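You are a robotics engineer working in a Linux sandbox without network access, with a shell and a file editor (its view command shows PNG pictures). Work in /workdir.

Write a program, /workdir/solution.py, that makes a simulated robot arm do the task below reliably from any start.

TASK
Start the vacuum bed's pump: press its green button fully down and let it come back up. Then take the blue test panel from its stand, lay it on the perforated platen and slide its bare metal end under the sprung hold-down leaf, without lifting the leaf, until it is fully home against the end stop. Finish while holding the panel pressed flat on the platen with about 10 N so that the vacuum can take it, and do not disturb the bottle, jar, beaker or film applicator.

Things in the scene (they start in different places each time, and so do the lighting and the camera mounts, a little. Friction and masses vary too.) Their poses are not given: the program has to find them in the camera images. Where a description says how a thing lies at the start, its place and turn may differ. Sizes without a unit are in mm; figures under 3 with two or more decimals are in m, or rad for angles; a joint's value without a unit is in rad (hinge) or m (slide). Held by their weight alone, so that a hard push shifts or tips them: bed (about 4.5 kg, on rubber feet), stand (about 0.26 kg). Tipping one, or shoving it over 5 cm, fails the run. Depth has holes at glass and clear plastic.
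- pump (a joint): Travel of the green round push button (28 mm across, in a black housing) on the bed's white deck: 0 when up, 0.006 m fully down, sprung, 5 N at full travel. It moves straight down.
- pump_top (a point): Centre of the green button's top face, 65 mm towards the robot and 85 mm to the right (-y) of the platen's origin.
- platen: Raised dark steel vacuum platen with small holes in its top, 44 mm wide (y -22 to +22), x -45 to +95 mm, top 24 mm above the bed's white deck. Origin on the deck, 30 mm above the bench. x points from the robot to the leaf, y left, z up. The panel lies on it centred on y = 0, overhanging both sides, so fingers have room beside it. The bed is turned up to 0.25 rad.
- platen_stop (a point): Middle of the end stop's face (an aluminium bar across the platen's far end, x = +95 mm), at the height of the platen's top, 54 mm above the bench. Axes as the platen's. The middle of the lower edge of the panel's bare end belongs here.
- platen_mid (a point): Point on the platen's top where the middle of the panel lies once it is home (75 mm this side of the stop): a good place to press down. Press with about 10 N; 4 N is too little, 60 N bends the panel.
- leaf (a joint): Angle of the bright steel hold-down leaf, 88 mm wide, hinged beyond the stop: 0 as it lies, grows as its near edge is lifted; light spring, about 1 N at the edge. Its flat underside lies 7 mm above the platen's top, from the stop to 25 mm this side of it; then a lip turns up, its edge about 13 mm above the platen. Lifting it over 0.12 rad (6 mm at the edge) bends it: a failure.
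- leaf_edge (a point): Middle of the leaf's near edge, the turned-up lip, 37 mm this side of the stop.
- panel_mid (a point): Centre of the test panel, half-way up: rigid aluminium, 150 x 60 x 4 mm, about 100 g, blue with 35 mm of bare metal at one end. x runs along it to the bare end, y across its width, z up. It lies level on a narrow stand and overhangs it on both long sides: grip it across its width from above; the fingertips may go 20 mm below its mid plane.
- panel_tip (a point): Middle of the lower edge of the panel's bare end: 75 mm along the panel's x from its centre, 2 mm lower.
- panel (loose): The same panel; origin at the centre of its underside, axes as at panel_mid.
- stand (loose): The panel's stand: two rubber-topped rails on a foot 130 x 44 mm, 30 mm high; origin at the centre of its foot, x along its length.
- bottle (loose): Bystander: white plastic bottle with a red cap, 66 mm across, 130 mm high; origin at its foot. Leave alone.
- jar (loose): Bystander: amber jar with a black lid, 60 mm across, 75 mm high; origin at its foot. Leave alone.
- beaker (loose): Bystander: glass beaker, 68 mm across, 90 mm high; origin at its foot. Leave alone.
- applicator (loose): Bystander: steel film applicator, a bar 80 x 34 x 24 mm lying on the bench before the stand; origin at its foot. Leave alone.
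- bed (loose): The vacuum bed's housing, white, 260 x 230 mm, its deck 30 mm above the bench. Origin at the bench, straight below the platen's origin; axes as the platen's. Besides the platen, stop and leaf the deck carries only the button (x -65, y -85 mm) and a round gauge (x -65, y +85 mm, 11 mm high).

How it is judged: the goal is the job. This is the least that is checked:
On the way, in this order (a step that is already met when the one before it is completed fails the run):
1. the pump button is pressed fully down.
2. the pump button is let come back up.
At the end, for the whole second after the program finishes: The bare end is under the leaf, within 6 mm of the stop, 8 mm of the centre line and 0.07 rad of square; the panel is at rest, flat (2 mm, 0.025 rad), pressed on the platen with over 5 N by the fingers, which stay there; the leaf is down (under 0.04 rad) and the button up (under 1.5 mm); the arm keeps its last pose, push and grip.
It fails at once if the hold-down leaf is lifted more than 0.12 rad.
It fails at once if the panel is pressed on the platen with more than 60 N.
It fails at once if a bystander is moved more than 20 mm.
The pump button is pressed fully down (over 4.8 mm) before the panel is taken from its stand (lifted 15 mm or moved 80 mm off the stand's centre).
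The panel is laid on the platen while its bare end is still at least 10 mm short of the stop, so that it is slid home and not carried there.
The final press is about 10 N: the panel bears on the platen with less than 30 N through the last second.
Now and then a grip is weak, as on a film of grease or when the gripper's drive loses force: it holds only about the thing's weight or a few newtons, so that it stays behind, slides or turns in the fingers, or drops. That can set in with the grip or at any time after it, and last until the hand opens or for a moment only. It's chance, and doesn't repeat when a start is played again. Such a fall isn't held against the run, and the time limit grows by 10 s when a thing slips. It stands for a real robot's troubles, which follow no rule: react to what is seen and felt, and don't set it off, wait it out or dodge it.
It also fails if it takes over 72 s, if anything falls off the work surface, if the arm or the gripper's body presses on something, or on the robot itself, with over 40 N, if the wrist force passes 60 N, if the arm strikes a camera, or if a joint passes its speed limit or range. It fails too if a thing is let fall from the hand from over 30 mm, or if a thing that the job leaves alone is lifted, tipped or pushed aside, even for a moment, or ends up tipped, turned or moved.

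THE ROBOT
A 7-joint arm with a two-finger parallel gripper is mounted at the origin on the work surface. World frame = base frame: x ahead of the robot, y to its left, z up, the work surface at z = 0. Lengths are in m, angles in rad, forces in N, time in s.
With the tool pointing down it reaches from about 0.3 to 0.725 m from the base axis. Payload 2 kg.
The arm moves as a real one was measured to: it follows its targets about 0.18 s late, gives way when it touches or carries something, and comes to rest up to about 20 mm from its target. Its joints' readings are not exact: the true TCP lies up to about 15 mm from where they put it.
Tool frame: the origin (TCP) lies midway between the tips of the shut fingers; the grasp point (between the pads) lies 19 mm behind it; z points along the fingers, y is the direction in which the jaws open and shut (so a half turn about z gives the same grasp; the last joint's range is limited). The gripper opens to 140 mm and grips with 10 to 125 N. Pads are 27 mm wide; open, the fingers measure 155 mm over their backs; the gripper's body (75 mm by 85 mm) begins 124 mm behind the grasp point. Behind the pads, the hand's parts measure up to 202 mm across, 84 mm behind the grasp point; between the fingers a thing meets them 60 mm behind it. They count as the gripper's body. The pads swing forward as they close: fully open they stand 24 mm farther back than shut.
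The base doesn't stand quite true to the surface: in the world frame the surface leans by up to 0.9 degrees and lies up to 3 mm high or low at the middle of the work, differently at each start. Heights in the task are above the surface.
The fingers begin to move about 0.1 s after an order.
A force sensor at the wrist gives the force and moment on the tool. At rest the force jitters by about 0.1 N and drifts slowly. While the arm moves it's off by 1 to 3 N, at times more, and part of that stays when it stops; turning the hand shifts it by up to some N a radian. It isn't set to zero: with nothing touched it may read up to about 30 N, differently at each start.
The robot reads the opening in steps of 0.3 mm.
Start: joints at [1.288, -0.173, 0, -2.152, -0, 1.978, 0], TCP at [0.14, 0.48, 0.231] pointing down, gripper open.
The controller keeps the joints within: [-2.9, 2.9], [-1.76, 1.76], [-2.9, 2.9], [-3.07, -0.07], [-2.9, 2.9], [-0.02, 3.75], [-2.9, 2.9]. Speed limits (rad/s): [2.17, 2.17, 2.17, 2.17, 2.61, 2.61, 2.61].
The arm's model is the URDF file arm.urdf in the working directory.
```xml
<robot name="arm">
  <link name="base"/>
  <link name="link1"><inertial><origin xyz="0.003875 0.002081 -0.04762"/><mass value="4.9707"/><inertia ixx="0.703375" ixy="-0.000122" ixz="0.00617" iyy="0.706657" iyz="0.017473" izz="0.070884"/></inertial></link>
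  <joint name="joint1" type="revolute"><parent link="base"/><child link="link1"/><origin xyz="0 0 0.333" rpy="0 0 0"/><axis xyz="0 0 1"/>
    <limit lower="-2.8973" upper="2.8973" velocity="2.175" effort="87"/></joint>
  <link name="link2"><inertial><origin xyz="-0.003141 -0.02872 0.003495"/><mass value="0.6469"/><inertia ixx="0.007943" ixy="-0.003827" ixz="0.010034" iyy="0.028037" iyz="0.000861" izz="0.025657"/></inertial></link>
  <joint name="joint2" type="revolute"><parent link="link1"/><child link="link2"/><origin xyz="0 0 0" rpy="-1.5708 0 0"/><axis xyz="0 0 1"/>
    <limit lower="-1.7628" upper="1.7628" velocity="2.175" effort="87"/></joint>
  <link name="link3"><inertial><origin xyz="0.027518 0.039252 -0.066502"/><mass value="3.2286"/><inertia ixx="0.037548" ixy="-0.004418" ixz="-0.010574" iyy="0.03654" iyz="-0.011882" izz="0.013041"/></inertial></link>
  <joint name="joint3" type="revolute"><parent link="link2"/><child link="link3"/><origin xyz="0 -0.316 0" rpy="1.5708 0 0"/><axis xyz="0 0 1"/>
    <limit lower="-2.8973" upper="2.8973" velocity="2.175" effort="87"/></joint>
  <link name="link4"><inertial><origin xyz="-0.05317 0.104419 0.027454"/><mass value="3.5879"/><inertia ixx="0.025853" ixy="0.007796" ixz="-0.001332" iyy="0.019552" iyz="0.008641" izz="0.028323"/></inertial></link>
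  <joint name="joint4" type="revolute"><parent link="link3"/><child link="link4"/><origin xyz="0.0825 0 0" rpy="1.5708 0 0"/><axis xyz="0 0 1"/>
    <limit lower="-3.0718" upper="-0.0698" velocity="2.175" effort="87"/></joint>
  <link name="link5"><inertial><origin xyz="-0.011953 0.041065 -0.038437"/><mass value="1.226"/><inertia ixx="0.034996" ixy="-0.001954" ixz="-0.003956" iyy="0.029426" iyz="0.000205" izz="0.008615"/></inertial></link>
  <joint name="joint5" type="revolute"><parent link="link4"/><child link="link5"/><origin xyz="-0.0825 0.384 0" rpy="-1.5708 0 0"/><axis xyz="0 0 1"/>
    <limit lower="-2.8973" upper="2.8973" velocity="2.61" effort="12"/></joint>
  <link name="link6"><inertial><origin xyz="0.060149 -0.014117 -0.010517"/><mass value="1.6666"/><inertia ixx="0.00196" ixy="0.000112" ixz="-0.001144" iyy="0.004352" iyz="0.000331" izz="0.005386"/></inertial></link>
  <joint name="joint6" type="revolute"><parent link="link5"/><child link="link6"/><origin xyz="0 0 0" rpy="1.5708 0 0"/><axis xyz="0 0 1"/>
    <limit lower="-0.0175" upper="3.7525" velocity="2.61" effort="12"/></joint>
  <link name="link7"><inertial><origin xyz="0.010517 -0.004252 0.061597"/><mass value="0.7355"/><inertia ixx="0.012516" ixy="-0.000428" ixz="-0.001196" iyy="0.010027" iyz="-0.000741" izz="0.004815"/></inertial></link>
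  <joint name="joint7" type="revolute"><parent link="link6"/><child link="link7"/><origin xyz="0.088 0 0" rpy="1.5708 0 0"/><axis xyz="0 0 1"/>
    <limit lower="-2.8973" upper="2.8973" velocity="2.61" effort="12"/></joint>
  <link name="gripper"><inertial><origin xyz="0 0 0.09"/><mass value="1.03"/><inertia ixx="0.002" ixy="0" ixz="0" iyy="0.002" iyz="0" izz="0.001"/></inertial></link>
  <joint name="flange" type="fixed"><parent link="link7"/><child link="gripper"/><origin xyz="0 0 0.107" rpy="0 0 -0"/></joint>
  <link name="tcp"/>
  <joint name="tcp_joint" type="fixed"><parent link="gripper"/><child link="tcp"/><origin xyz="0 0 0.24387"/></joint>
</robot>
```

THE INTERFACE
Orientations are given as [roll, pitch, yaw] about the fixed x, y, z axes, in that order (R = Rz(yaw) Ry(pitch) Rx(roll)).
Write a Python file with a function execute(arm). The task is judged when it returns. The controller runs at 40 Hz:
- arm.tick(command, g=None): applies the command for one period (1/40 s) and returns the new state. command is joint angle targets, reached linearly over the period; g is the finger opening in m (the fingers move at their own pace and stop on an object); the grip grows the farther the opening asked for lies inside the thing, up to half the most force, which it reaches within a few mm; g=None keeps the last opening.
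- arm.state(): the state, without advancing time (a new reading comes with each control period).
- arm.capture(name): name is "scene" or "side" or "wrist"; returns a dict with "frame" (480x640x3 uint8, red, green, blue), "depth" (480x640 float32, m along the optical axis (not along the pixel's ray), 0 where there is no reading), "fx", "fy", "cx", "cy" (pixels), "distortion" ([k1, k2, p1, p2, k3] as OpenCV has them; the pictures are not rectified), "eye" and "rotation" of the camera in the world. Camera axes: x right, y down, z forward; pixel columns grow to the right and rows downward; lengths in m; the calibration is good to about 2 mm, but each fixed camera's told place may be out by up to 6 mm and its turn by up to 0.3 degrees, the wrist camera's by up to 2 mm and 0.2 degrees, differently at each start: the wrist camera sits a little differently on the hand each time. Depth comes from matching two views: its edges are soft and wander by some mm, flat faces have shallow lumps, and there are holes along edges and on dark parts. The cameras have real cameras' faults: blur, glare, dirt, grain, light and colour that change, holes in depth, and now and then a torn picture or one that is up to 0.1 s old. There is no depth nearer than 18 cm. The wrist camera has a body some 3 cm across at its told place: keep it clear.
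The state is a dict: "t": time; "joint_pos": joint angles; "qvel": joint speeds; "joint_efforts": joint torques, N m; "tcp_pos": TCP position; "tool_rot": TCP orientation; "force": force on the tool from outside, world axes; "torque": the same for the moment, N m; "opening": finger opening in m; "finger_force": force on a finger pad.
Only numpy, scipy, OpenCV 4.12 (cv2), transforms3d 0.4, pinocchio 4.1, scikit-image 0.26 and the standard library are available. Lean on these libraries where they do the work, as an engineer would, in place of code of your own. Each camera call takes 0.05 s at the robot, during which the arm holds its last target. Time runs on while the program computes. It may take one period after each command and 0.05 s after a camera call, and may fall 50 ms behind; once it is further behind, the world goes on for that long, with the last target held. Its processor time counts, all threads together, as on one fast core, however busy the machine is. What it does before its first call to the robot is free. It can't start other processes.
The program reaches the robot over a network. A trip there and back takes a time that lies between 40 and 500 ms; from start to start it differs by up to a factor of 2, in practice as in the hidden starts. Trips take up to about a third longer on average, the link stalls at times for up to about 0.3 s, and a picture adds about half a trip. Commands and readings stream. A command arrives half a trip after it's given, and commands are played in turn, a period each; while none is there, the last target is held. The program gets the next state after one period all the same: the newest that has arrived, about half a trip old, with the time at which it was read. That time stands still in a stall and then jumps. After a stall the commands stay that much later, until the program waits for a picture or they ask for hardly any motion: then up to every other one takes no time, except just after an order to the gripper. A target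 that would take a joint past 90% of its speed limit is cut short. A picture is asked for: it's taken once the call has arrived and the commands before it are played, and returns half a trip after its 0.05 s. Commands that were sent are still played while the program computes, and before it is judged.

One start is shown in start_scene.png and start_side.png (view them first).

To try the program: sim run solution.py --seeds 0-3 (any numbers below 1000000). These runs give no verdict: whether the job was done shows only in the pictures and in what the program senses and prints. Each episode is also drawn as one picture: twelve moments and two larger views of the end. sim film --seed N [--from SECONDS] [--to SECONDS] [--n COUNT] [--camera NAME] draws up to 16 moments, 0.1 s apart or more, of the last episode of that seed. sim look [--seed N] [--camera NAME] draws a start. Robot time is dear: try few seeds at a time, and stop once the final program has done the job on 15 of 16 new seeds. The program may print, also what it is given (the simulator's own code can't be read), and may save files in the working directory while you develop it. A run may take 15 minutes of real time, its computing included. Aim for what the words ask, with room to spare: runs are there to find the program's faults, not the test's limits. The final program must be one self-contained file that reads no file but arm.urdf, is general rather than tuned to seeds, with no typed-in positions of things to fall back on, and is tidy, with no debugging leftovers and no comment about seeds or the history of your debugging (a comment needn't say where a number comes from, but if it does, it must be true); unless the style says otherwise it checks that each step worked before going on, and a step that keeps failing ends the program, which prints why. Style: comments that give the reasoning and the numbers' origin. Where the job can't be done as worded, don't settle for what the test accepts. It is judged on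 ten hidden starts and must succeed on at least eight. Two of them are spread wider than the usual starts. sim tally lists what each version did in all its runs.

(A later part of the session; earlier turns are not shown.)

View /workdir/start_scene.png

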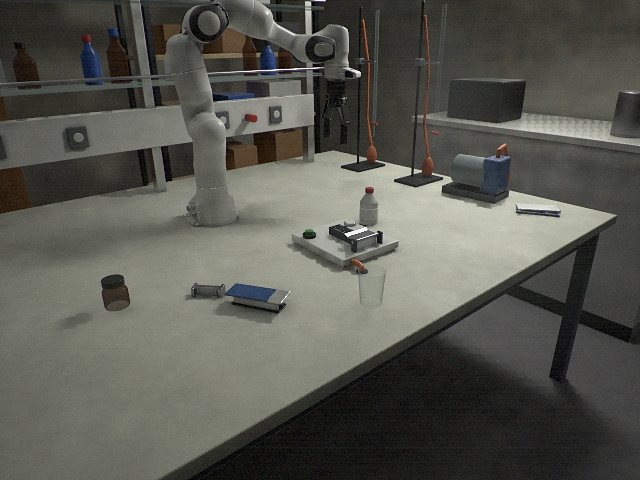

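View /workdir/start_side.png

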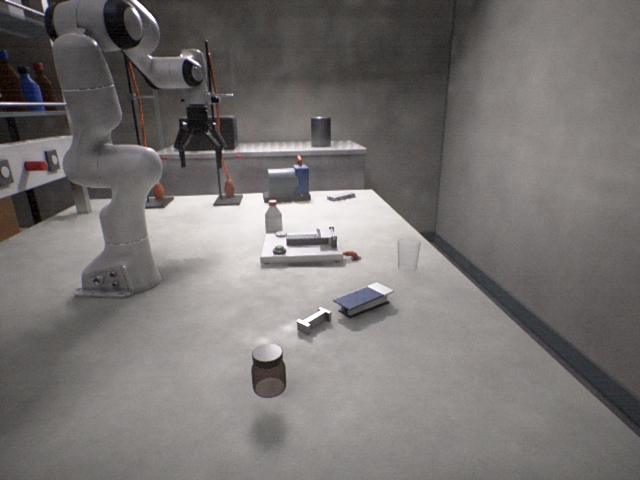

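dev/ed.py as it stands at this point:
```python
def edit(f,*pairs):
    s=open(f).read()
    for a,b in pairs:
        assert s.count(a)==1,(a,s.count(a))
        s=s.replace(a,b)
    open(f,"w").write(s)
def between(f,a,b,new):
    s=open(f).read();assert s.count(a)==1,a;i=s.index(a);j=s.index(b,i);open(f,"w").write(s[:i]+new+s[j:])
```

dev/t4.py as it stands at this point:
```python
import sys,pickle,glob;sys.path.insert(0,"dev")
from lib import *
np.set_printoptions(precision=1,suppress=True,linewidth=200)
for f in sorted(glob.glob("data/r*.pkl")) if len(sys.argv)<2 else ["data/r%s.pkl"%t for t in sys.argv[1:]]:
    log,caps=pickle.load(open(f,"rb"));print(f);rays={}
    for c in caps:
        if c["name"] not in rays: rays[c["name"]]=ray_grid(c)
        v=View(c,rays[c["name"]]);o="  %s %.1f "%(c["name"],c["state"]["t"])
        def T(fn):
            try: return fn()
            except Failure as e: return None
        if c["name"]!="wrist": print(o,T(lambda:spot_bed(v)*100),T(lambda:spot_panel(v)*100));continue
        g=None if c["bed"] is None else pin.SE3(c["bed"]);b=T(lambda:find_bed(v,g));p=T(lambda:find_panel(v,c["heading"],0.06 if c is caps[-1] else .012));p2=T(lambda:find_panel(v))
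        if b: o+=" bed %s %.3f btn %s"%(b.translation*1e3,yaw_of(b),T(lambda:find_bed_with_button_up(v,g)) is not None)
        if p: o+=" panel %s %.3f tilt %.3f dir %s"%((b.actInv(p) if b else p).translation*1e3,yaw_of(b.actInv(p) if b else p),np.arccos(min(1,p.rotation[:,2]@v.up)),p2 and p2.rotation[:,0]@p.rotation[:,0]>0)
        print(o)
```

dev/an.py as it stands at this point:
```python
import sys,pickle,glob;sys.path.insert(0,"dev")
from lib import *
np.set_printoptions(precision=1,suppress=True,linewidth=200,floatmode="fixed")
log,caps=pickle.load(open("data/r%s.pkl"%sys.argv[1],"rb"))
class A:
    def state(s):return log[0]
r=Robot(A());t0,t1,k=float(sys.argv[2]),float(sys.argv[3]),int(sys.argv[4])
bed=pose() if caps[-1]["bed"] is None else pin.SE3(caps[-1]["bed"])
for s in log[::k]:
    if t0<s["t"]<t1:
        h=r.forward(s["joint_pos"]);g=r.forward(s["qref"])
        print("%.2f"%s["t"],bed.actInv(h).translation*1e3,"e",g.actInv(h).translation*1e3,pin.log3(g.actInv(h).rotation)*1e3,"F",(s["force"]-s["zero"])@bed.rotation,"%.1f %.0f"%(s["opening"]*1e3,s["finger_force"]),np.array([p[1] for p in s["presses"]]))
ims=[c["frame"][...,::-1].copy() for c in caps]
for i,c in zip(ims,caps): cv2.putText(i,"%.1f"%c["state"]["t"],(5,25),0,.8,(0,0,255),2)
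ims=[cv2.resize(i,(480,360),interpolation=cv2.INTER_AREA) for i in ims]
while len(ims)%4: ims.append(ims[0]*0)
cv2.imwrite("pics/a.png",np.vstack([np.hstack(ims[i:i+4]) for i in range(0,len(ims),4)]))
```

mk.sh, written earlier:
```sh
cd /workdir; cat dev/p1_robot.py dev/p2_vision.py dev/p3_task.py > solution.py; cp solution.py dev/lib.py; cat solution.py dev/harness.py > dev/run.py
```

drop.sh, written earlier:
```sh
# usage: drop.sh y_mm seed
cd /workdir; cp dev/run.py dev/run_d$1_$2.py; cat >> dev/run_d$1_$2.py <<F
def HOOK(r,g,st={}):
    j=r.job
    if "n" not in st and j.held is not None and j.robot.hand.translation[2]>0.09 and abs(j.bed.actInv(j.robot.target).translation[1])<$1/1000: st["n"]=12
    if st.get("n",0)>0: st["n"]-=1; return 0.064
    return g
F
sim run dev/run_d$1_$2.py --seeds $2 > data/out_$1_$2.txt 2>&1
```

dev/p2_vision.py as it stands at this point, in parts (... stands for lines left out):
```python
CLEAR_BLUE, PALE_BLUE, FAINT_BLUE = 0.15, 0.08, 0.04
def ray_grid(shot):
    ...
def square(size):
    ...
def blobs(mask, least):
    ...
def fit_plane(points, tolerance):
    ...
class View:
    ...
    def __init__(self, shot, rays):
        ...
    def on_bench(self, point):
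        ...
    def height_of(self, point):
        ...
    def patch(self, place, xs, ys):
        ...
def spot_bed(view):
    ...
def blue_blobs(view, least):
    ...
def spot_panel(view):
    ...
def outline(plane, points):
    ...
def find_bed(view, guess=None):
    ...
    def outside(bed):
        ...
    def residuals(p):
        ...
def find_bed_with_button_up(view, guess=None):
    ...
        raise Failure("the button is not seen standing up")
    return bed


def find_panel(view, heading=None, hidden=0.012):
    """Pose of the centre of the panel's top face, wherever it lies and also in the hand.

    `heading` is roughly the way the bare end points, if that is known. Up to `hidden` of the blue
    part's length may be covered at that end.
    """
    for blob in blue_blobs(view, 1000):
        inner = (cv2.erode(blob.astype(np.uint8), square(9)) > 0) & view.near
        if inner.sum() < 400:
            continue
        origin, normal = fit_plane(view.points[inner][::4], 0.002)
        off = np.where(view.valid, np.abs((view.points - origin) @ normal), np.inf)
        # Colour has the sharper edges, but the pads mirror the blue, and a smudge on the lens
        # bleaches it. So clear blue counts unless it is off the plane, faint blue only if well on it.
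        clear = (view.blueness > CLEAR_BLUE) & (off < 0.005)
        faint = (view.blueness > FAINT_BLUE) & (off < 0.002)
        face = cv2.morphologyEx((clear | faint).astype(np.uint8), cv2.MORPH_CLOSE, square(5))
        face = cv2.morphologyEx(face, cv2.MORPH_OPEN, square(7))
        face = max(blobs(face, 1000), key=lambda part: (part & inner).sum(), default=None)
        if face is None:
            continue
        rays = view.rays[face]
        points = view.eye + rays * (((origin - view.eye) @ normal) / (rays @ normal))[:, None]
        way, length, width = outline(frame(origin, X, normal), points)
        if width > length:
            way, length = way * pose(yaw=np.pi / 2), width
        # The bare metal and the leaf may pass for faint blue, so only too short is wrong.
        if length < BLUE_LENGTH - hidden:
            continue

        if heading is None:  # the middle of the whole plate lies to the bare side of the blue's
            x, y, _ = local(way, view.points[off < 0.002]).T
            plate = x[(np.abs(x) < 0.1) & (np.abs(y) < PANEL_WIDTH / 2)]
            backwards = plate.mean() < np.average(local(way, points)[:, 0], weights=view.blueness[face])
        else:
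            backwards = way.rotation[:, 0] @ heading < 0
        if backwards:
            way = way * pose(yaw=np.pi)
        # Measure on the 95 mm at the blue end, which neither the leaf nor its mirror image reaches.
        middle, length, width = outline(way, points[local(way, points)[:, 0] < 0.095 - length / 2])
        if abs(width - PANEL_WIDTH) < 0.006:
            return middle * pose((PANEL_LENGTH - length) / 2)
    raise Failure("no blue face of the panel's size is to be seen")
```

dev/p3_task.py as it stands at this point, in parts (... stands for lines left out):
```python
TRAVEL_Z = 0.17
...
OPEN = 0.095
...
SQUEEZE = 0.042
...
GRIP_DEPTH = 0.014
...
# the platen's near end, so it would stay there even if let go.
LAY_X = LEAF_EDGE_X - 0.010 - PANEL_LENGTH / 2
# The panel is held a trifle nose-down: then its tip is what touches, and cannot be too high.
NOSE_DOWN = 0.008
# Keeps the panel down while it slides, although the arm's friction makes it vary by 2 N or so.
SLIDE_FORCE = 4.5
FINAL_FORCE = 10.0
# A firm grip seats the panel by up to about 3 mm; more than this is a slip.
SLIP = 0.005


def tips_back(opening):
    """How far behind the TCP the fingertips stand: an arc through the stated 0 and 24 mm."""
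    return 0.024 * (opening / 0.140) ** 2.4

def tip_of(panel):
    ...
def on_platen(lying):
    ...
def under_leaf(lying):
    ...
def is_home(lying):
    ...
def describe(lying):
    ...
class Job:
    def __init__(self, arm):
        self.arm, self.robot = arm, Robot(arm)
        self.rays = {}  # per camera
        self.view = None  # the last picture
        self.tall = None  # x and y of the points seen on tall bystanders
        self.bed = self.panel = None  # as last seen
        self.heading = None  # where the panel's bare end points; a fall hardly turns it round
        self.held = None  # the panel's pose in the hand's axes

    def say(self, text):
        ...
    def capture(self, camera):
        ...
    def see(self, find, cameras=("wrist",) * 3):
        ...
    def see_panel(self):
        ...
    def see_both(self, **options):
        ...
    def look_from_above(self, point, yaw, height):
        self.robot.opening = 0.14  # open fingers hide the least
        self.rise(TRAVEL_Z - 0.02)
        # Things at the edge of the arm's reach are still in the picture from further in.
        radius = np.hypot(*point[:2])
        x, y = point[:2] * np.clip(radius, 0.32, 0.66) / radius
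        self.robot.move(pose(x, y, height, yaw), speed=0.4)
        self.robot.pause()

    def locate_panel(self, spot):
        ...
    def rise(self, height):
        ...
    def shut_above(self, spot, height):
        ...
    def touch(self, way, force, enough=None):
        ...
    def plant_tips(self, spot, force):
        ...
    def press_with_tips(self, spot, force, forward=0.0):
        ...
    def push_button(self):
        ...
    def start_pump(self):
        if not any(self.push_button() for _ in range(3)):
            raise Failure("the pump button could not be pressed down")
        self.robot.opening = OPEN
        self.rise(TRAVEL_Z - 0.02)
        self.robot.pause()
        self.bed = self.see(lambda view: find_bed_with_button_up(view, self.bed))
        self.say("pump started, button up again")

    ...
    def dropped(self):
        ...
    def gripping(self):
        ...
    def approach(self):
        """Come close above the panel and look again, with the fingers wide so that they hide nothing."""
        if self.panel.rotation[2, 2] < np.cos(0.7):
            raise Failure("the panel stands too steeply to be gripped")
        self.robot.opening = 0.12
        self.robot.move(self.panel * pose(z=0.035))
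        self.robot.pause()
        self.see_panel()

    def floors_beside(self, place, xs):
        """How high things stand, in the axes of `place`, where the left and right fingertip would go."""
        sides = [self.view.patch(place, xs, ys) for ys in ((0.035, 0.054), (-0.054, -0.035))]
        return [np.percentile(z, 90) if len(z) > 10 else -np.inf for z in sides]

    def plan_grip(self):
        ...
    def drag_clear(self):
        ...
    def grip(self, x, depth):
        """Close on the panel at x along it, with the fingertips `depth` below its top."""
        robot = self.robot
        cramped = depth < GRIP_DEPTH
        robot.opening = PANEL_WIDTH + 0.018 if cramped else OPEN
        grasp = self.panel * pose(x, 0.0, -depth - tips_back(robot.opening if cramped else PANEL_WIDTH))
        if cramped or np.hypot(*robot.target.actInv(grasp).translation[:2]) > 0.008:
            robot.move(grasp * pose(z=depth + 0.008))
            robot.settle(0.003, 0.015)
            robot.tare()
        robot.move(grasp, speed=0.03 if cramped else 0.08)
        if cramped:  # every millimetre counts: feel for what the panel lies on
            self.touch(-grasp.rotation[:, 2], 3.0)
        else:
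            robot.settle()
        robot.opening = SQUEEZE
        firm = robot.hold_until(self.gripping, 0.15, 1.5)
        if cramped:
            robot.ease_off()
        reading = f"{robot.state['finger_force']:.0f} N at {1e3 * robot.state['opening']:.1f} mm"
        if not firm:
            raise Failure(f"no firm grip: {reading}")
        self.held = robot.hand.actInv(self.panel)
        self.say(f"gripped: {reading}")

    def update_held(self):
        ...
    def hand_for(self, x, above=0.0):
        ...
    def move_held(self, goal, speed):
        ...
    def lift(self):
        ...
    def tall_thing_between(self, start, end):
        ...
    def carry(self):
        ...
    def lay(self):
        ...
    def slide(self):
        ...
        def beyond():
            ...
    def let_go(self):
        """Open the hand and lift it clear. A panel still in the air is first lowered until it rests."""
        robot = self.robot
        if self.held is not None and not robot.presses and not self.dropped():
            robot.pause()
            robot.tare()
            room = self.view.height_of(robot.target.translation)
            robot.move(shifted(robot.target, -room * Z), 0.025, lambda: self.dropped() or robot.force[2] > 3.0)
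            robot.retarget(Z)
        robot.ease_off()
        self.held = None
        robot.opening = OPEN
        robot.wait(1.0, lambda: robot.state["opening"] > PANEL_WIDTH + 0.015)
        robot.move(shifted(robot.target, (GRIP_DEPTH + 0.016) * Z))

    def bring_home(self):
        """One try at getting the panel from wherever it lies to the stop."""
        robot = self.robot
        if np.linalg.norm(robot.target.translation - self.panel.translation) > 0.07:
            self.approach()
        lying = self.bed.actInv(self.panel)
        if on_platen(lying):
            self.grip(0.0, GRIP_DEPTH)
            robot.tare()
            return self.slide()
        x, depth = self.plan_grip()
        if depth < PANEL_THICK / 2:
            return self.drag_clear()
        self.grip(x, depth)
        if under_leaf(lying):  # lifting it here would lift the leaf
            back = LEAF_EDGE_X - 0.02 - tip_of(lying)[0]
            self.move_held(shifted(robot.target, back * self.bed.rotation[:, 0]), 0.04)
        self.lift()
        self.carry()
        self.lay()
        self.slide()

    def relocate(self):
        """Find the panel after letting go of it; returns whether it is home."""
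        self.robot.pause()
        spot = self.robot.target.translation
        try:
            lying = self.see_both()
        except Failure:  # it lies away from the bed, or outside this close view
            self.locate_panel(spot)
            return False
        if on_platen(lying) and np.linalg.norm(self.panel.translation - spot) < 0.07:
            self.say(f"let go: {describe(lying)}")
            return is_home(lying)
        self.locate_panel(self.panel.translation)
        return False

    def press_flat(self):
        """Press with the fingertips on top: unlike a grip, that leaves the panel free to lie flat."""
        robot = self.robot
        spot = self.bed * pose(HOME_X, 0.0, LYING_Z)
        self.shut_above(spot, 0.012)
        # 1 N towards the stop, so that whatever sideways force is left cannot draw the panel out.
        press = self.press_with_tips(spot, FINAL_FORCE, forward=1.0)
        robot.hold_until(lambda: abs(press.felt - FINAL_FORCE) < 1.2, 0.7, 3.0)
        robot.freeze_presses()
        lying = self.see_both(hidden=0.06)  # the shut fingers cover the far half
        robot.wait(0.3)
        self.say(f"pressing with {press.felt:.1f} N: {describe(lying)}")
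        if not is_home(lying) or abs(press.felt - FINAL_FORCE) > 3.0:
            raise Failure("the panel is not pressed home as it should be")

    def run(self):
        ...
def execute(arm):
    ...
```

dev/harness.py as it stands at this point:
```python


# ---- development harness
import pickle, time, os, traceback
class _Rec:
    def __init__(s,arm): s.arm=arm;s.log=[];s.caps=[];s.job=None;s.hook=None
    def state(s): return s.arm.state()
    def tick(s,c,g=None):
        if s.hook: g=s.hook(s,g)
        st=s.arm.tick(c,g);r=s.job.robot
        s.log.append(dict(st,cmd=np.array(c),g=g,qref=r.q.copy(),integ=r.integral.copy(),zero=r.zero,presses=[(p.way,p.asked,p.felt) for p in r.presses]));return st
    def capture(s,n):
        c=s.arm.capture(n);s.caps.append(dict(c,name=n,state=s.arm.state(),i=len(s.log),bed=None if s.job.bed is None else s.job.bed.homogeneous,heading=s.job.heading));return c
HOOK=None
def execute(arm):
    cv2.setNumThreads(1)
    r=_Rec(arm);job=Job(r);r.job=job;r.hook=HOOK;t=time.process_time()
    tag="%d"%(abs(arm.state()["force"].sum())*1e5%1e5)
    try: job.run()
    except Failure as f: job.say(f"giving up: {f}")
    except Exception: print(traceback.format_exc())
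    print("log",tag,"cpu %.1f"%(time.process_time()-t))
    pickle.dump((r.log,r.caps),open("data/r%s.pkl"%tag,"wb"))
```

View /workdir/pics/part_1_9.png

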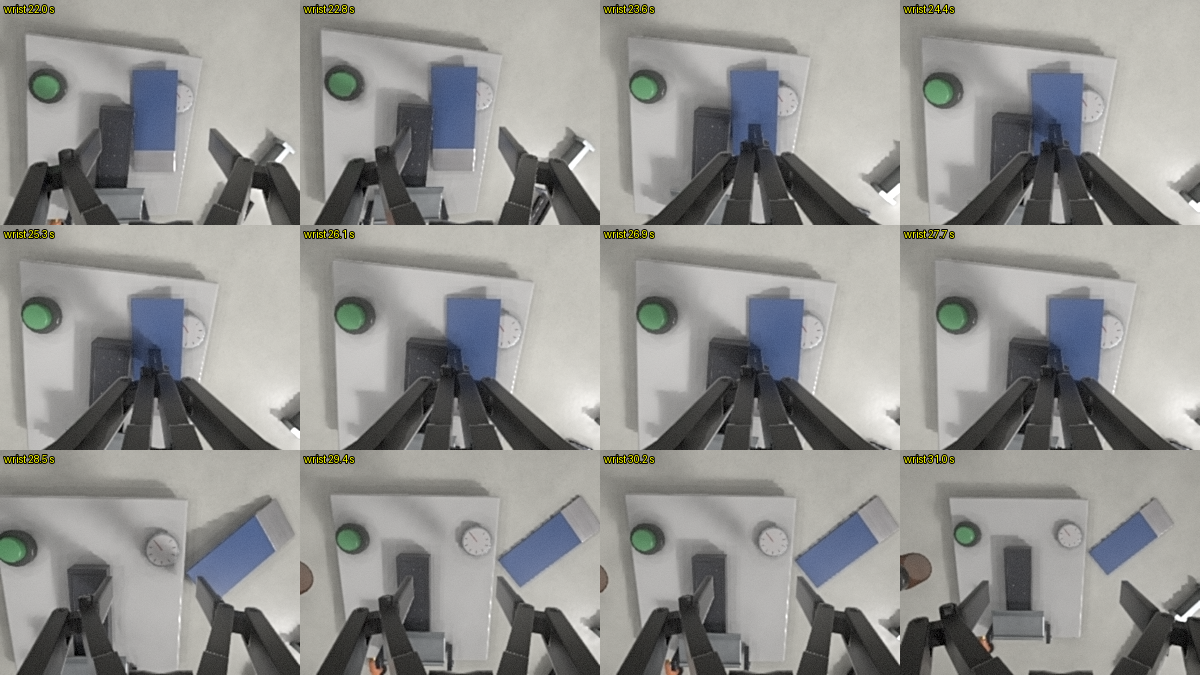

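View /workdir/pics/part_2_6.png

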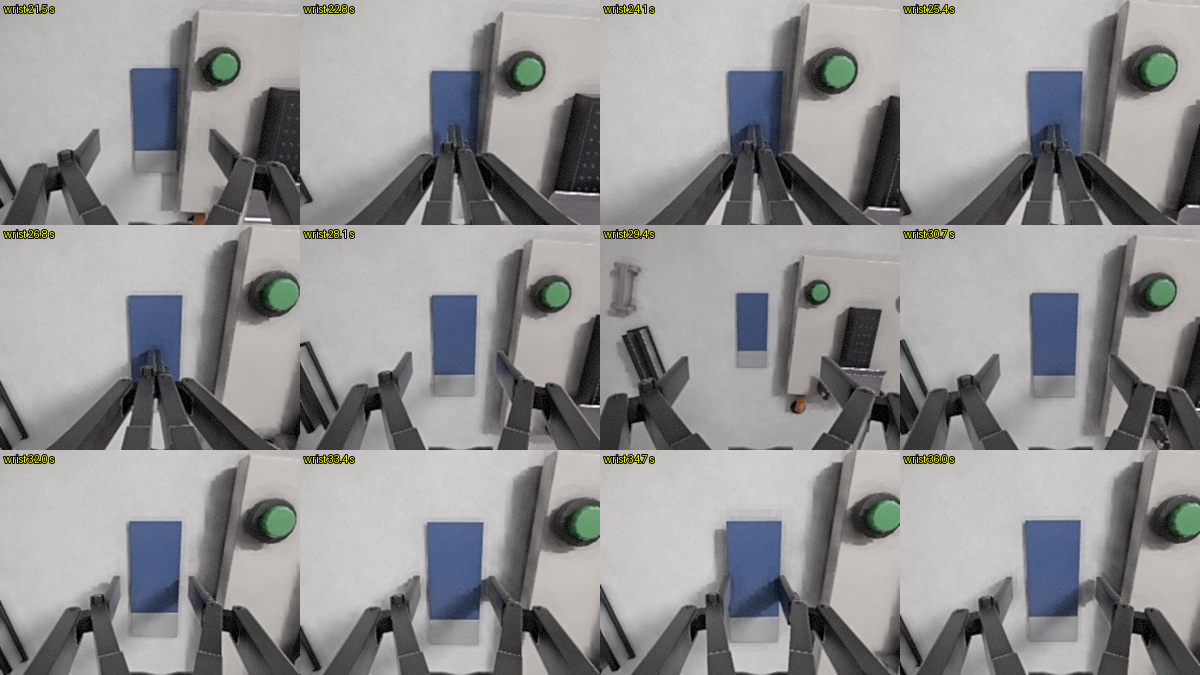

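```bash
cd /workdir; export OPENBLAS_NUM_THREADS=1; rm data/r49427.pkl; python3 - <<'E'
import sys;sys.path.insert(0,"dev")
from ed import *
f="dev/p2_vision.py"
between(f,"        if heading is None:  # the middle","        if backwards:",'''        # With the whole plate in sight, the paler end is the bare one. That comes before the
        # known heading, because a fall can turn the panel round.
        x, y, _ = local(way, view.points[off < 0.002]).T
        plate = (np.abs(x) < 0.1) & (np.abs(y) < 0.02)
        x, blueness = x[plate], view.blueness[off < 0.002][plate]
        low, high = np.percentile(x, [2, 98])
        contrast = np.median(blueness[x < low + 0.02]) - np.median(blueness[x > high - 0.02])
        if high - low > (BLUE_LENGTH + PANEL_LENGTH) / 2 and abs(contrast) > FAINT_BLUE:
            backwards = contrast < 0
        elif heading is not None:
            backwards = way.rotation[:, 0] @ heading < 0
        else:
            continue
''')
edit(f,('''`heading` is roughly the way the bare end points, if that is known. Up to `hidden` of the blue
    part's length may be covered at that end.''','''`heading` is the way the bare end last pointed, for when that end is covered. Up to `hidden` of
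    the blue part's length may be covered with it.'''))
f="dev/p3_task.py"
between(f,"    def relocate","    def press_flat",'''    def beside_panel(self):
        return np.linalg.norm(self.robot.target.translation - self.panel.translation) < 0.07

    def relocate(self):
        """Find the panel after letting go of it; returns whether it is home."""
        self.robot.pause()
        spot = self.robot.target.translation
        try:
            self.see_panel()
            spot = self.panel.translation
            if self.beside_panel():
                if not on_platen(self.bed.actInv(self.panel)):
                    return False
                lying = self.see_both()
                self.say(f"let go: {describe(lying)}")
                return is_home(lying)
        except Failure as failure:
            self.say(failure)
        self.locate_panel(spot)
        return False

''')
edit(f,("where the panel's bare end points; a fall hardly turns it round","where the panel's bare end last pointed"),
("        if np.linalg.norm(robot.target.translation - self.panel.translation) > 0.07:\n","        if not (self.beside_panel() and on_platen(self.bed.actInv(self.panel))):\n"),
("self.robot.opening = 0.12","self.robot.opening = 0.11"),
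('''        return [np.percentile(z, 90) if len(z) > 10 else -np.inf for z in sides]''','''        sides = [z[z < 0.032] for z in sides]  # higher up are the fingers themselves
        return [np.percentile(z, 90) if len(z) > 10 else -np.inf for z in sides]'''),
('''        self.robot.pause()
        self.robot.ease_off()
        self.robot.move(shifted(self.robot.target, 0.015 * Z))
''','''        self.robot.pause()
'''),
('''        robot.opening = OPEN
        robot.wait(1.0, lambda: robot.state["opening"] > PANEL_WIDTH + 0.015)
        robot.move(shifted(robot.target, (GRIP_DEPTH + 0.016) * Z))
''','''        clear = shifted(robot.target, 0.04 * Z)
        if robot.opening == 0.0:  # shut tips stand on the panel, and opening them there would flick it
            robot.move(clear)
            robot.pause()
        robot.opening = OPEN
        robot.wait(1.0, lambda: robot.state["opening"] > PANEL_WIDTH + 0.015)
        robot.move(clear)
'''),
("cramped = depth < GRIP_DEPTH","cramped = depth < 2 * PANEL_THICK"),
('''        self.held = robot.hand.actInv(self.panel)
        self.say(f"gripped''','''        self.see_panel()  # closing shifts both the panel and the hand a little
        self.held = robot.hand.actInv(self.panel)
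        self.say(f"gripped'''),
("# A firm grip seats the panel by up to about 3 mm; more than this is a slip.\nSLIP = 0.005","# In a firm grip the panel's tip seems to move by 1 or 2 mm between looks; more than this is a slip.\nSLIP = 0.004"),
)
edit("dev/harness.py",("(r.log,r.caps)","(r.log,r.caps[:28])"))
edit("dev/drop.sh",("translation[2]>0.09 and","translation[2]>0.06 and"))
E
sh dev/mk.sh; python3 dev/t4.py | grep -v "dir True" | grep panel;  rm data/out_*; sh dev/drop.sh 240 6 & sh dev/drop.sh 185 11 & sh dev/drop.sh 85 9 & sh dev/drop.sh 10 10 & wait; tail -n 40 data/out_*
```

```text
  wrist 24.6  bed [575.6 113.2   9.4] -0.253 btn True panel [17.5  0.2 58.2] -0.004 tilt 0.001 dir None
  wrist 35.9  bed [568.3 211.9   6.6] -0.223 btn True panel [20.6  0.1 58.2] 0.002 tilt 0.002 dir None
  wrist 36.1  bed [568.4 212.1   6.6] -0.220 btn True panel [21.  -0.1 58.1] 0.003 tilt 0.001 dir None
  wrist 39.9  bed [567.7 212.3   6.5] -0.220 btn True panel [20.7 -0.3 58.1] 0.002 tilt 0.001 dir None
  wrist 27.3  bed [ 479.8 -279.4   -0.9] -0.124 btn True panel [20.4  0.6 58.2] 0.002 tilt 0.001 dir None
  wrist 27.4  bed [ 480.  -279.2   -0.9] -0.124 btn True panel [21.   0.4 58.2] 0.001 tilt 0.000 dir None
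  wrist 32.3  bed [ 480.9 -277.4   -0.6] -0.119 btn True panel [20.7  0.1 58.3] -0.003 tilt 0.001 dir None
  wrist 25.5  bed [510.7 124.2   6.6] -0.186 btn True panel [20.9  0.6 58.2] 0.011 tilt 0.001 dir None
  wrist 29.5  bed [510.3 124.8   6.5] -0.185 btn True panel [20.6  0.6 58.2] 0.000 tilt 0.001 dir None
  wrist 26.5  bed [ 441.5 -157.7    2.4] -0.145 btn True panel [20.9  1.2 58.4] 0.002 tilt 0.000 dir None
  wrist 26.6  bed [ 441.5 -157.9    2.4] -0.147 btn True panel [21.1  1.4 58.5] 0.004 tilt 0.001 dir None
  wrist 30.4  bed [ 441.  -157.2    2.3] -0.146 btn True panel [21.3  1.  58.5] -0.000 tilt 0.001 dir None
  wrist 17.4  bed [440.6 305.4   7.4] 0.128 btn True panel [  20.6 -235.9    3.8] 0.017 tilt 0.004 dir None
  wrist 44.1  bed [439.8 307.    6.4] 0.131 btn True panel [20.7  0.9 58. ] 0.000 tilt 0.001 dir None
  wrist 48.2  bed [438.6 307.3   6.3] 0.131 btn True panel [21.   0.7 58. ] -0.002 tilt 0.001 dir None
  wrist 19.1  bed [502.5 257.9  12.2] -0.076 btn True panel [  13.1 -149.5    3.8] 0.044 tilt 0.005 dir None
  wrist 29.1  bed [ 430.2 -184.5    7.4] 0.216 btn True panel [20.7 -0.4 58.2] -0.007 tilt 0.001 dir None
  wrist 29.3  bed [ 430.2 -184.6    7.4] 0.215 btn True panel [20.5 -0.  58.2] -0.004 tilt 0.000 dir None
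  wrist 33.3  bed [ 429.9 -184.1    7.2] 0.215 btn True panel [20.4  0.  58.1] 0.001 tilt 0.001 dir None
==> data/out_10_10.txt <==
seed 10: ran (47.83 s, 0.19 s of it while the program computed)
  peaks (forces smoothed over 0.04 s; joint_speed as a share of its limit): {'wrist_N': 30.48, 'joint_speed': 0.55}
  printed:
      7.8 s  button: 13.2 N, 6.4 mm down, 2.2 mm off centre
      9.6 s  pump started, button up again
     15.3 s  gripped: 64 N at 56.5 mm
     19.1 s  over the platen; the panel has moved 45.6 mm in the hand
     19.1 s  the panel has dropped
     21.1 s  no blue face of the panel's size is to be seen (wrist camera)
     23.0 s  no blue face of the panel's size is to be seen (wrist camera)
     31.0 s  gripped: 71 N at 55.7 mm
     34.4 s  over the platen; the panel has moved 0.6 mm in the hand
     36.6 s  laid: tip at x -45.9, y -1.4, z +0.2 mm from the stop, turned -0.002, tilted 0.001 rad
     40.1 s  pushed with 5.0 N, the hand +1.4 mm from home
     41.7 s  let go: tip at x +0.7, y +0.0, z +0.2 mm from the stop, turned +0.000, tilted 0.001 rad
     46.4 s  pressing with 9.7 N: tip at x +0.7, y +0.4, z +0.3 mm from the stop, turned -0.000, tilted 0.002 rad
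     46.4 s  done
    log 24782 cpu 7.8
seed 10 drawn, picture: /workdir/pics/film_21_10.png
1 run

==> data/out_185_11.txt <==
seed 11: ran (50.26 s, 0.28 s of it while the program computed)
  peaks (forces smoothed over 0.04 s; joint_speed as a share of its limit): {'wrist_N': 14.68, 'joint_speed': 0.52}
  printed:
      7.9 s  button: 11.4 N, 6.8 mm down, 2.1 mm off centre
      9.7 s  pump started, button up again
     14.8 s  gripped: 64 N at 56.5 mm
     17.6 s  the panel has dropped
     22.3 s  no room for the fingers: dragging the panel clear
     32.4 s  gripped: 68 N at 55.7 mm
     36.5 s  over the platen; the panel has moved 0.9 mm in the hand
     38.9 s  laid: tip at x -47.1, y -1.7, z +0.2 mm from the stop, turned -0.002, tilted 0.001 rad
     42.3 s  pushed with 5.1 N, the hand +1.7 mm from home
     44.1 s  let go: tip at x +0.6, y +0.1, z +0.2 mm from the stop, turned -0.001, tilted 0.000 rad
     48.9 s  pressing with 9.9 N: tip at x +0.8, y +0.2, z +0.2 mm from the stop, turned -0.002, tilted 0.001 rad
     48.9 s  done
    log 35624 cpu 7.9
seed 11 drawn, picture: /workdir/pics/film_22_11.png
1 run

==> data/out_240_6.txt <==
seed 6: ran (52.48 s, 0.18 s of it while the program computed)
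  peaks (forces smoothed over 0.04 s; joint_speed as a share of its limit): {'wrist_N': 15.17, 'joint_speed': 0.51}
  printed:
      6.8 s  button: 11.3 N, 9.3 mm down, 2.8 mm off centre
      8.6 s  pump started, button up again
     14.3 s  gripped: 63 N at 56.5 mm
     17.4 s  the panel has dropped
     22.8 s  no room for the fingers: dragging the panel clear
     35.2 s  gripped: 65 N at 55.7 mm
     38.5 s  over the platen; the panel has moved 0.3 mm in the hand
     40.7 s  laid: tip at x -45.4, y -1.2, z +0.1 mm from the stop, turned -0.001, tilted 0.001 rad
     44.6 s  pushed with 2.5 N, the hand +7.2 mm from home
     46.4 s  let go: tip at x +0.6, y +1.2, z +0.2 mm from the stop, turned +0.000, tilted 0.000 rad
     51.1 s  pressing with 10.7 N: tip at x +1.2, y +1.2, z +0.1 mm from the stop, turned +0.001, tilted 0.002 rad
     51.1 s  done
    log 4330 cpu 8.1
seed 6 drawn, picture: /workdir/pics/film_19_6.png
1 run

==> data/out_85_9.txt <==
seed 9: ran (45.31 s, 0.19 s of it while the program computed)
  peaks (forces smoothed over 0.04 s; joint_speed as a share of its limit): {'wrist_N': 12.72, 'joint_speed': 0.52}
  printed:
      8.8 s  button: 10.9 N, 7.9 mm down, 0.3 mm off centre
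     10.5 s  pump started, button up again
     15.7 s  gripped: 63 N at 56.5 mm
     18.6 s  the panel has dropped
     25.2 s  gripped: 63 N at 56.0 mm
     27.8 s  over the platen; the panel has moved 0.7 mm in the hand
     30.2 s  laid: tip at x -46.0, y -1.2, z +0.2 mm from the stop, turned -0.000, tilted 0.002 rad
     30.2 s  the panel is held too near its bare end for the fingers to clear the leaf
     31.8 s  let go: tip at x -46.0, y -0.8, z +0.2 mm from the stop, turned +0.002, tilted 0.001 rad
     34.3 s  gripped: 63 N at 56.5 mm
     34.6 s  laid: tip at x -44.4, y -2.6, z +0.3 mm from the stop, turned +0.001, tilted 0.003 rad
     38.2 s  pushed with 5.0 N, the hand +1.5 mm from home
     39.8 s  let go: tip at x +0.8, y +0.7, z +0.1 mm from the stop, turned -0.001, tilted 0.001 rad
     43.9 s  pressing with 10.1 N: tip at x +0.5, y -0.4, z +0.4 mm from the stop, turned -0.002, tilted 0.002 rad
     43.9 s  done
    log 49427 cpu 7.8
seed 9 drawn, picture: /workdir/pics/film_20_9.png
1 run
```

```bash
cd /workdir; export OPENBLAS_NUM_THREADS=1; python3 dev/an.py 4330 40.5 45 8;python3 dev/t4.py 24782 | awk '$2>16';  python3 dev/an.py 24782 18 20 4; python3 dev/an.py 24782 29 31.3 2; sim film --seed 10 --from 17.8 --to 20.2 --n 12 --camera wrist
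```

View /workdir/pics/part_3_10.png

```text
40.75 [-28.3   0.5  49.9] e [ 0.5 -0.7 -0.2] [-2.4  0.5  0.3] F [ 0.3 -0.7  3.7] 58.4 26 [3.8]
40.98 [-28.3   0.5  49.9] e [-0.5 -0.7 -0.2] [-2.4  0.3  0.3] F [ 0.5 -0.7  3.7] 58.4 26 [4.0]
41.18 [-28.3   0.5  49.8] e [-4.4 -0.8 -0.3] [-2.2 -0.3  0.4] F [ 0.3 -0.7  4.2] 58.4 26 [4.1]
41.38 [-27.3   0.9  49.3] e [-10.2  -0.5  -0.9] [-0.1 -0.5  0.3] F [-0.8 -0.3  4.2] 58.4 26 [4.2]
41.58 [-19.7   2.5  48.9] e [-11.6   1.0  -1.2] [ 3.5 -3.5 -0.1] F [-0.7  0.0  4.2] 58.4 26 [4.3]
41.78 [-10.4   3.0  48.5] e [-11.5   1.4  -1.5] [ 3.7 -3.1 -0.5] F [-0.5 -0.1  4.9] 58.4 26 [4.4]
41.98 [-1.0  2.9 48.1] e [-9.7  1.3 -1.8] [ 2.7 -2.3 -0.4] F [-0.7 -0.2  4.1] 58.4 26 [4.5]
42.17 [ 6.2  2.6 47.7] e [-7.1  0.9 -2.1] [ 1.6 -1.3 -0.3] F [-0.4 -0.0  4.2] 58.4 26 [4.6]
42.38 [11.7  2.2 47.3] e [-3.2  0.4 -2.4] [ 0.6  0.1 -0.3] F [-0.2  0.1  4.2] 58.4 26 [4.7]
42.58 [13.6  1.9 47.1] e [-1.4  0.2 -2.7] [ 0.2  0.8 -0.3] F [-0.4  0.3  4.0] 58.4 26 [4.8]
42.78 [13.7  1.9 47.0] e [-1.3  0.1 -2.8] [ 0.2  0.8 -0.3] F [-0.4  0.2  4.1] 58.4 26 [4.9]
42.98 [13.7  1.9 47.0] e [-1.3  0.1 -2.8] [ 0.2  0.8 -0.4] F [-0.5  0.4  4.1] 58.4 26 [5.0 0.8]
43.18 [14.0  1.9 46.8] e [-1.0  0.2 -2.9] [ 0.7  1.2 -0.5] F [-0.7  0.0  3.3] 58.4 26 [5.1 2.3]
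43.38 [16.2  1.6 46.7] e [ 1.2 -0.2 -2.9] [ 2.0  0.5 -1.7] F [0.0 0.2 2.9] 58.4 26 [5.4 3.8]
43.58 [18.5  2.1 46.7] e [ 3.6  0.3 -2.9] [ 2.8 -1.1 -2.4] F [-0.3  0.0  2.2] 58.4 26 [5.9 5.5]
43.78 [19.7  2.0 46.4] e [ 4.8  0.2 -3.2] [ 2.7 -1.5 -2.4] F [-2.0  0.2  2.9] 58.4 26 [6.0 5.9]
43.98 [20.0  2.0 46.2] e [ 5.1  0.2 -3.4] [ 2.7 -1.6 -2.4] F [-2.1  0.2  3.0] 58.4 26 [6.5 7.0]
44.18 [20.8  2.0 46.0] e [ 5.8  0.2 -3.6] [ 2.6 -1.8 -2.2] F [-2.2  0.2  2.6] 58.4 26 [6.9 8.1]
44.38 [22.5  1.9 45.5] e [ 7.5  0.1 -4.1] [ 2.5 -2.4 -2.1] F [-2.5  0.5  2.1] 58.4 26 [7.5 9.1]
44.58 [24.5  1.9 45.1] e [ 0.3  0.1 -0.0] [ 2.3 -3.6 -1.9] F [-2.3  0.8  2.3] 58.4 26 [7.4 9.1]
44.78 [25.5  2.0 45.4] e [1.2 0.2 0.3] [ 1.6 -3.7 -1.6] F [-6.1 -0.6  5.2] 56.0 65 [0.0 0.0]
44.98 [25.1  1.9 45.4] e [0.8 0.1 0.3] [ 0.2 -1.4 -0.2] F [-0.5 -0.4  1.0] 56.0 65 []
  wrist 16.1  panel [ 489.6 -315.4   52.9] -0.198 tilt 0.021 dir True
  wrist 19.1  bed [510.3 124.9   7.7] -0.185 btn True panel [-64.6  -4.5  52.2] -0.069 tilt 0.290 dir True
  wrist 20.4  bed [511.3 124.3   7.9] -0.188 btn True
  wrist 20.7  bed [511.  124.3   7.9] -0.187 btn True
  wrist 21.0  bed [511.3 124.2   7.9] -0.187 btn True
  wrist 22.3  bed [512.4 123.2   8.1] -0.188 btn True
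  wrist 22.6  bed [512.6 123.2   8.1] -0.188 btn True
  wrist 22.9  bed [512.5 123.3   8.1] -0.188 btn True
  wrist 23.1  bed [512.7 123.4   8.1] -0.189 btn True
  wrist 25.3  bed [511.2 125.5  12.3] -0.191 btn True panel [-252.4   -4.6    3.9] 0.018 tilt 0.001 dir True
  wrist 27.0  panel [257.8 172.8  13.3] -0.170 tilt 0.000 dir True
  wrist 31.0  panel [258.7 173.1  13.4] -0.180 tilt 0.001 dir True
  wrist 31.8  panel [258.2 171.3  29.6] -0.176 tilt 0.002 dir True
  wrist 34.4  bed [510.5 125.2   7.8] -0.186 btn True panel [-26.9  -1.2  86.9] 0.002 tilt 0.014 dir True
  wrist 36.6  bed [510.  125.7   7.6] -0.184 btn True panel [-25.9  -1.2  58.2] -0.002 tilt 0.001 dir True
  wrist 41.5  bed [511.1 124.1   6.7] -0.185 btn True panel [21.1 -0.1 58.2] -0.002 tilt 0.000 dir None
  wrist 41.7  bed [511.4 123.9   6.7] -0.184 btn True panel [20.7  0.  58.2] 0.000 tilt 0.001 dir None
  wrist 46.1  bed [510.2 124.8   6.5] -0.184 btn True panel [20.7  0.4 58.2] -0.000 tilt 0.002 dir None
18.02 [  -2.1 -123.4   83.3] e [ 14.5 -70.8   5.8] [-10.3   4.9   5.5] F [ 1.1  1.2 -1.0] 56.5 64 []
18.13 [-12.3 -80.0  81.8] e [  9.1 -51.7   6.2] [-8.6  2.2  5.2] F [ 0.6  0.9 -0.3] 56.5 64 []
18.23 [-19.8 -49.7  80.1] e [  4.7 -38.0   5.6] [-6.4 -0.8  4.9] F [ 0.2  0.3 -0.8] 56.5 64 []
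18.33 [-25.9 -27.2  77.2] e [  0.4 -24.6   3.2] [-5.6 -0.1  5.1] F [-0.4  1.4 -1.1] 56.5 64 []
18.43 [-28.5 -11.9  75.0] e [ -1.6 -12.7   1.0] [-5.3  1.5  5.1] F [-0.5  1.6 -0.4] 56.5 64 []
18.53 [-28.7  -3.6  73.8] e [-1.8 -4.8 -0.3] [-4.9  1.9  5.2] F [ 0.1  0.6 -0.2] 64.0 0 []
18.63 [-27.7  -0.8  73.9] e [-0.8 -2.0 -0.2] [-4.2  1.1  5.3] F [ 0.1  0.4 -0.5] 64.0 0 []
18.73 [-26.9  -0.9  74.3] e [-0.0 -2.0  0.1] [-3.8  0.2  4.5] F [ 0.0 -0.1 -0.1] 64.0 0 []
18.84 [-26.5  -0.9  74.5] e [ 0.3 -2.0  0.3] [-3.3 -0.1  3.7] F [ 0.1 -0.2 -0.1] 42.8 0 []
19.12 [-26.5  -0.6  74.6] e [ 0.4 -1.7  0.4] [-2.0  0.1  2.2] F [ 0.2 -0.2  0.1] 42.0 0 []
19.22 [-26.5  -0.6  74.6] e [ 0.4 -1.7  0.4] [-1.9  0.1  2.0] F [ 0.0 -0.1 -0.1] 42.0 0 []
19.32 [-26.5  -0.5  74.6] e [ 0.4 -1.6  0.4] [-1.7  0.2  1.8] F [ 0.1 -0.2  0.2] 54.1 0 []
19.41 [-26.5  -0.5  74.6] e [ 0.3 -1.6  0.5] [-1.5  0.3  1.6] F [ 0.1 -0.1  0.3] 76.9 0 []
19.51 [-26.6  -0.3  74.6] e [ 0.3 -1.5 -3.1] [-1.2  0.4  1.4] F [ 0.2 -0.2  0.2] 94.7 0 []
19.62 [-26.5  -0.0  74.8] e [  0.3  -1.5 -17.2] [-0.8  0.2  1.4] F [-0.6 -0.5 -0.7] 95.0 0 []
19.72 [-23.3   1.6  79.1] e [  3.3  -0.0 -28.9] [ 2.4 -6.3  1.8] F [ 1.0  0.8 -2.2] 95.0 0 []
19.82 [-22.2   2.4  93.1] e [  4.2   0.9 -21.0] [ 2.8 -5.6  1.8] F [0.3 0.3 1.2] 95.0 0 []
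19.93 [-23.2   2.2 109.0] e [ 3.1  1.1 -5.2] [ 1.5 -1.1  1.8] F [ 0.5 -0.6  2.1] 95.0 0 []
29.05 [-258.6    0.5    2.2] e [-0.5 -1.2  0.5] [-2.4  2.1  0.4] F [ 0.2 -0.0 -0.5] 78.0 0 [3.4]
29.09 [-259.0    0.3    1.9] e [-0.9 -1.4  0.3] [-2.6  2.5  0.3] F [ 0.1 -0.2 -0.3] 78.0 0 [3.6]
29.14 [-259.4    0.0    1.7] e [-1.3 -1.6  0.1] [-2.9  2.9  0.2] F [ 0.3  0.0 -0.0] 78.0 0 [3.9]
29.15 [-259.4   -0.0    1.6] e [-1.3 -1.7  0.0] [-2.9  3.0  0.2] F [ 0.0  0.1 -0.1] 78.0 0 [4.1]
29.15 [-259.4   -0.0    1.6] e [-1.3 -1.7  0.0] [-2.9  3.0  0.2] F [ 0.0  0.1 -0.1] 78.0 0 [4.1]
29.29 [-260.3   -0.6    1.0] e [-2.2 -2.3 -0.6] [-3.6  4.2  0.0] F [-0.2  0.2 -0.1] 78.0 0 [4.1]
29.34 [-260.5   -0.7    0.9] e [-2.4 -2.4 -0.7] [-3.5  4.2 -0.0] F [-0.1 -0.2  1.0] 78.0 0 [4.3]
29.39 [-260.5   -0.7    0.9] e [-2.4 -2.4 -0.7] [-3.4  4.2 -0.1] F [ 0.0 -0.3  0.9] 78.0 0 [4.5]
29.43 [-260.5   -0.7    0.9] e [-2.4 -2.4 -0.7] [-3.3  4.1 -0.2] F [ 0.2 -0.4  1.1] 78.0 1 [4.6]
29.49 [-260.5   -0.7    0.9] e [-2.4 -2.4 -0.7] [-3.3  4.1 -0.2] F [ 0.2 -0.5  1.6] 78.0 1 [4.8]
29.54 [-260.5   -0.7    0.9] e [-2.4 -2.4 -0.8] [-3.2  4.1 -0.3] F [-0.2 -0.5  1.8] 78.0 1 [4.9]
29.59 [-260.5   -0.7    0.9] e [-2.4 -2.4 -0.8] [-3.2  4.1 -0.3] F [-0.1 -0.7  2.0] 78.0 1 [5.0]
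29.64 [-260.5   -0.7    0.9] e [-2.4 -2.4 -0.8] [-3.2  4.1 -0.4] F [ 0.1 -0.6  1.8] 78.0 1 [5.0]
29.69 [-260.5   -0.7    0.9] e [-2.4 -2.4 -0.8] [-3.2  4.1 -0.4] F [-0.1 -0.8  2.2] 78.0 1 [5.1]
29.73 [-260.5   -0.7    0.8] e [-2.4 -2.3 -0.8] [-3.2  4.1 -0.4] F [-0.3 -0.8  2.8] 78.0 1 [5.2]
29.77 [-260.5   -0.7    0.8] e [-2.4 -2.3 -0.8] [-3.2  4.1 -0.4] F [-0.4 -0.9  3.0] 78.0 1 [5.2]
29.85 [-260.5   -0.7    0.8] e [-2.4 -2.3 -0.8] [-3.2  4.1 -0.4] F [-0.5 -1.0  3.4] 78.0 2 [5.2]
29.89 [-260.5   -0.7    0.8] e [-2.4 -2.3 -0.8] [-3.1  4.1 -0.4] F [-0.6 -1.1  3.7] 78.0 2 [5.2]
29.95 [-260.5   -0.7    0.8] e [-2.4 -2.3 -0.8] [-3.1  4.1 -0.4] F [-0.9 -1.1  4.1] 78.0 2 [5.2]
29.99 [-260.5   -0.6    0.8] e [-2.4 -2.3 -0.8] [-3.1  4.1 -0.3] F [-0.8 -1.3  4.2] 78.0 2 [5.1]
30.02 [-260.5   -0.6    0.8] e [-2.4 -2.3 -0.8] [-3.1  4.0 -0.4] F [-0.8 -1.5  4.3] 78.0 2 [5.0]
30.09 [-260.5   -0.6    0.8] e [-2.4 -2.3 -0.8] [-3.1  4.0 -0.3] F [-1.1 -1.6  4.5] 78.0 2 [4.9]
30.15 [-259.8    2.9    2.1] e [-1.7  1.3  0.5] [ 3.3  1.3 -0.7] F [-5.5  6.4  7.8] 68.3 5 [4.7]
30.18 [-259.3    4.7    3.3] e [-1.1  3.0  1.6] [4.9 0.1 0.2] F [  1.0 -13.2  23.9] 60.3 11 [4.0]
30.24 [-258.6    5.1    4.6] e [-0.4  3.5  2.9] [ 5.3  0.2 -1.0] F [ 1.2  0.9 -0.2] 55.7 63 [2.7]
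30.29 [-258.6    5.1    4.1] e [-0.5  3.4  2.4] [ 4.9  0.7 -1.1] F [-4.6 -4.3 22.6] 55.7 75 [2.0]
30.34 [-258.5    5.2    4.1] e [-0.3  3.5  2.5] [ 5.0  0.5 -1.1] F [-5.7 -5.0 18.5] 55.7 72 [1.6]
30.38 [-258.5    5.2    4.1] e [-0.3  3.5 -0.0] [ 5.0  0.5 -1.1] F [-5.7 -4.9 18.2] 55.7 72 [0.8]
30.44 [-258.5    5.2    4.1] e [-0.3  3.5 -0.0] [ 5.0  0.5 -1.1] F [-5.9 -4.9 17.8] 55.7 72 [0.4]
30.48 [-258.5    5.2    4.1] e [-0.3  3.5 -0.0] [ 5.0  0.5 -1.1] F [-5.7 -4.8 17.8] 55.7 72 [0.1]
30.55 [-258.5    5.2    4.1] e [-0.3  3.5 -0.0] [ 5.0  0.5 -1.1] F [-5.7 -4.9 17.6] 55.7 72 [0.0]
30.59 [-258.6    5.1    4.1] e [-0.4  3.5 -0.0] [ 4.8  0.7 -1.1] F [-4.5 -3.9 15.1] 55.7 71 [0.0]
31.01 [-257.2    4.2    4.8] e [0.9 2.5 0.2] [ 6.3 -0.9 -6.2] F [-0.2  0.1 -1.1] 55.7 63 []
31.07 [-257.1    4.1    5.0] e [ 1.0  2.4 -2.5] [ 6.5 -1.2 -6.7] F [-0.0  0.2 -1.1] 55.7 63 []
31.11 [-257.0    4.0    5.0] e [ 1.0  2.3 -7.1] [ 6.7 -1.4 -6.9] F [-0.0 -0.0 -1.2] 55.7 63 []
31.16 [-256.8    4.2    5.3] e [  1.2   2.4 -11.4] [ 7.3 -2.0 -7.0] F [-0.3  0.1 -2.5] 55.7 63 []
31.21 [-256.3    4.6    7.0] e [  1.6   2.8 -12.6] [ 8.9 -3.8 -6.8] F [ 0.3  0.4 -2.9] 55.7 63 []
31.27 [-256.3    4.6   11.1] e [ 1.7  2.8 -9.0] [ 9.9 -4.9 -6.4] F [ 0.5 -0.0 -1.5] 55.7 63 []
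picture: /workdir/pics/part_3_10.png
```

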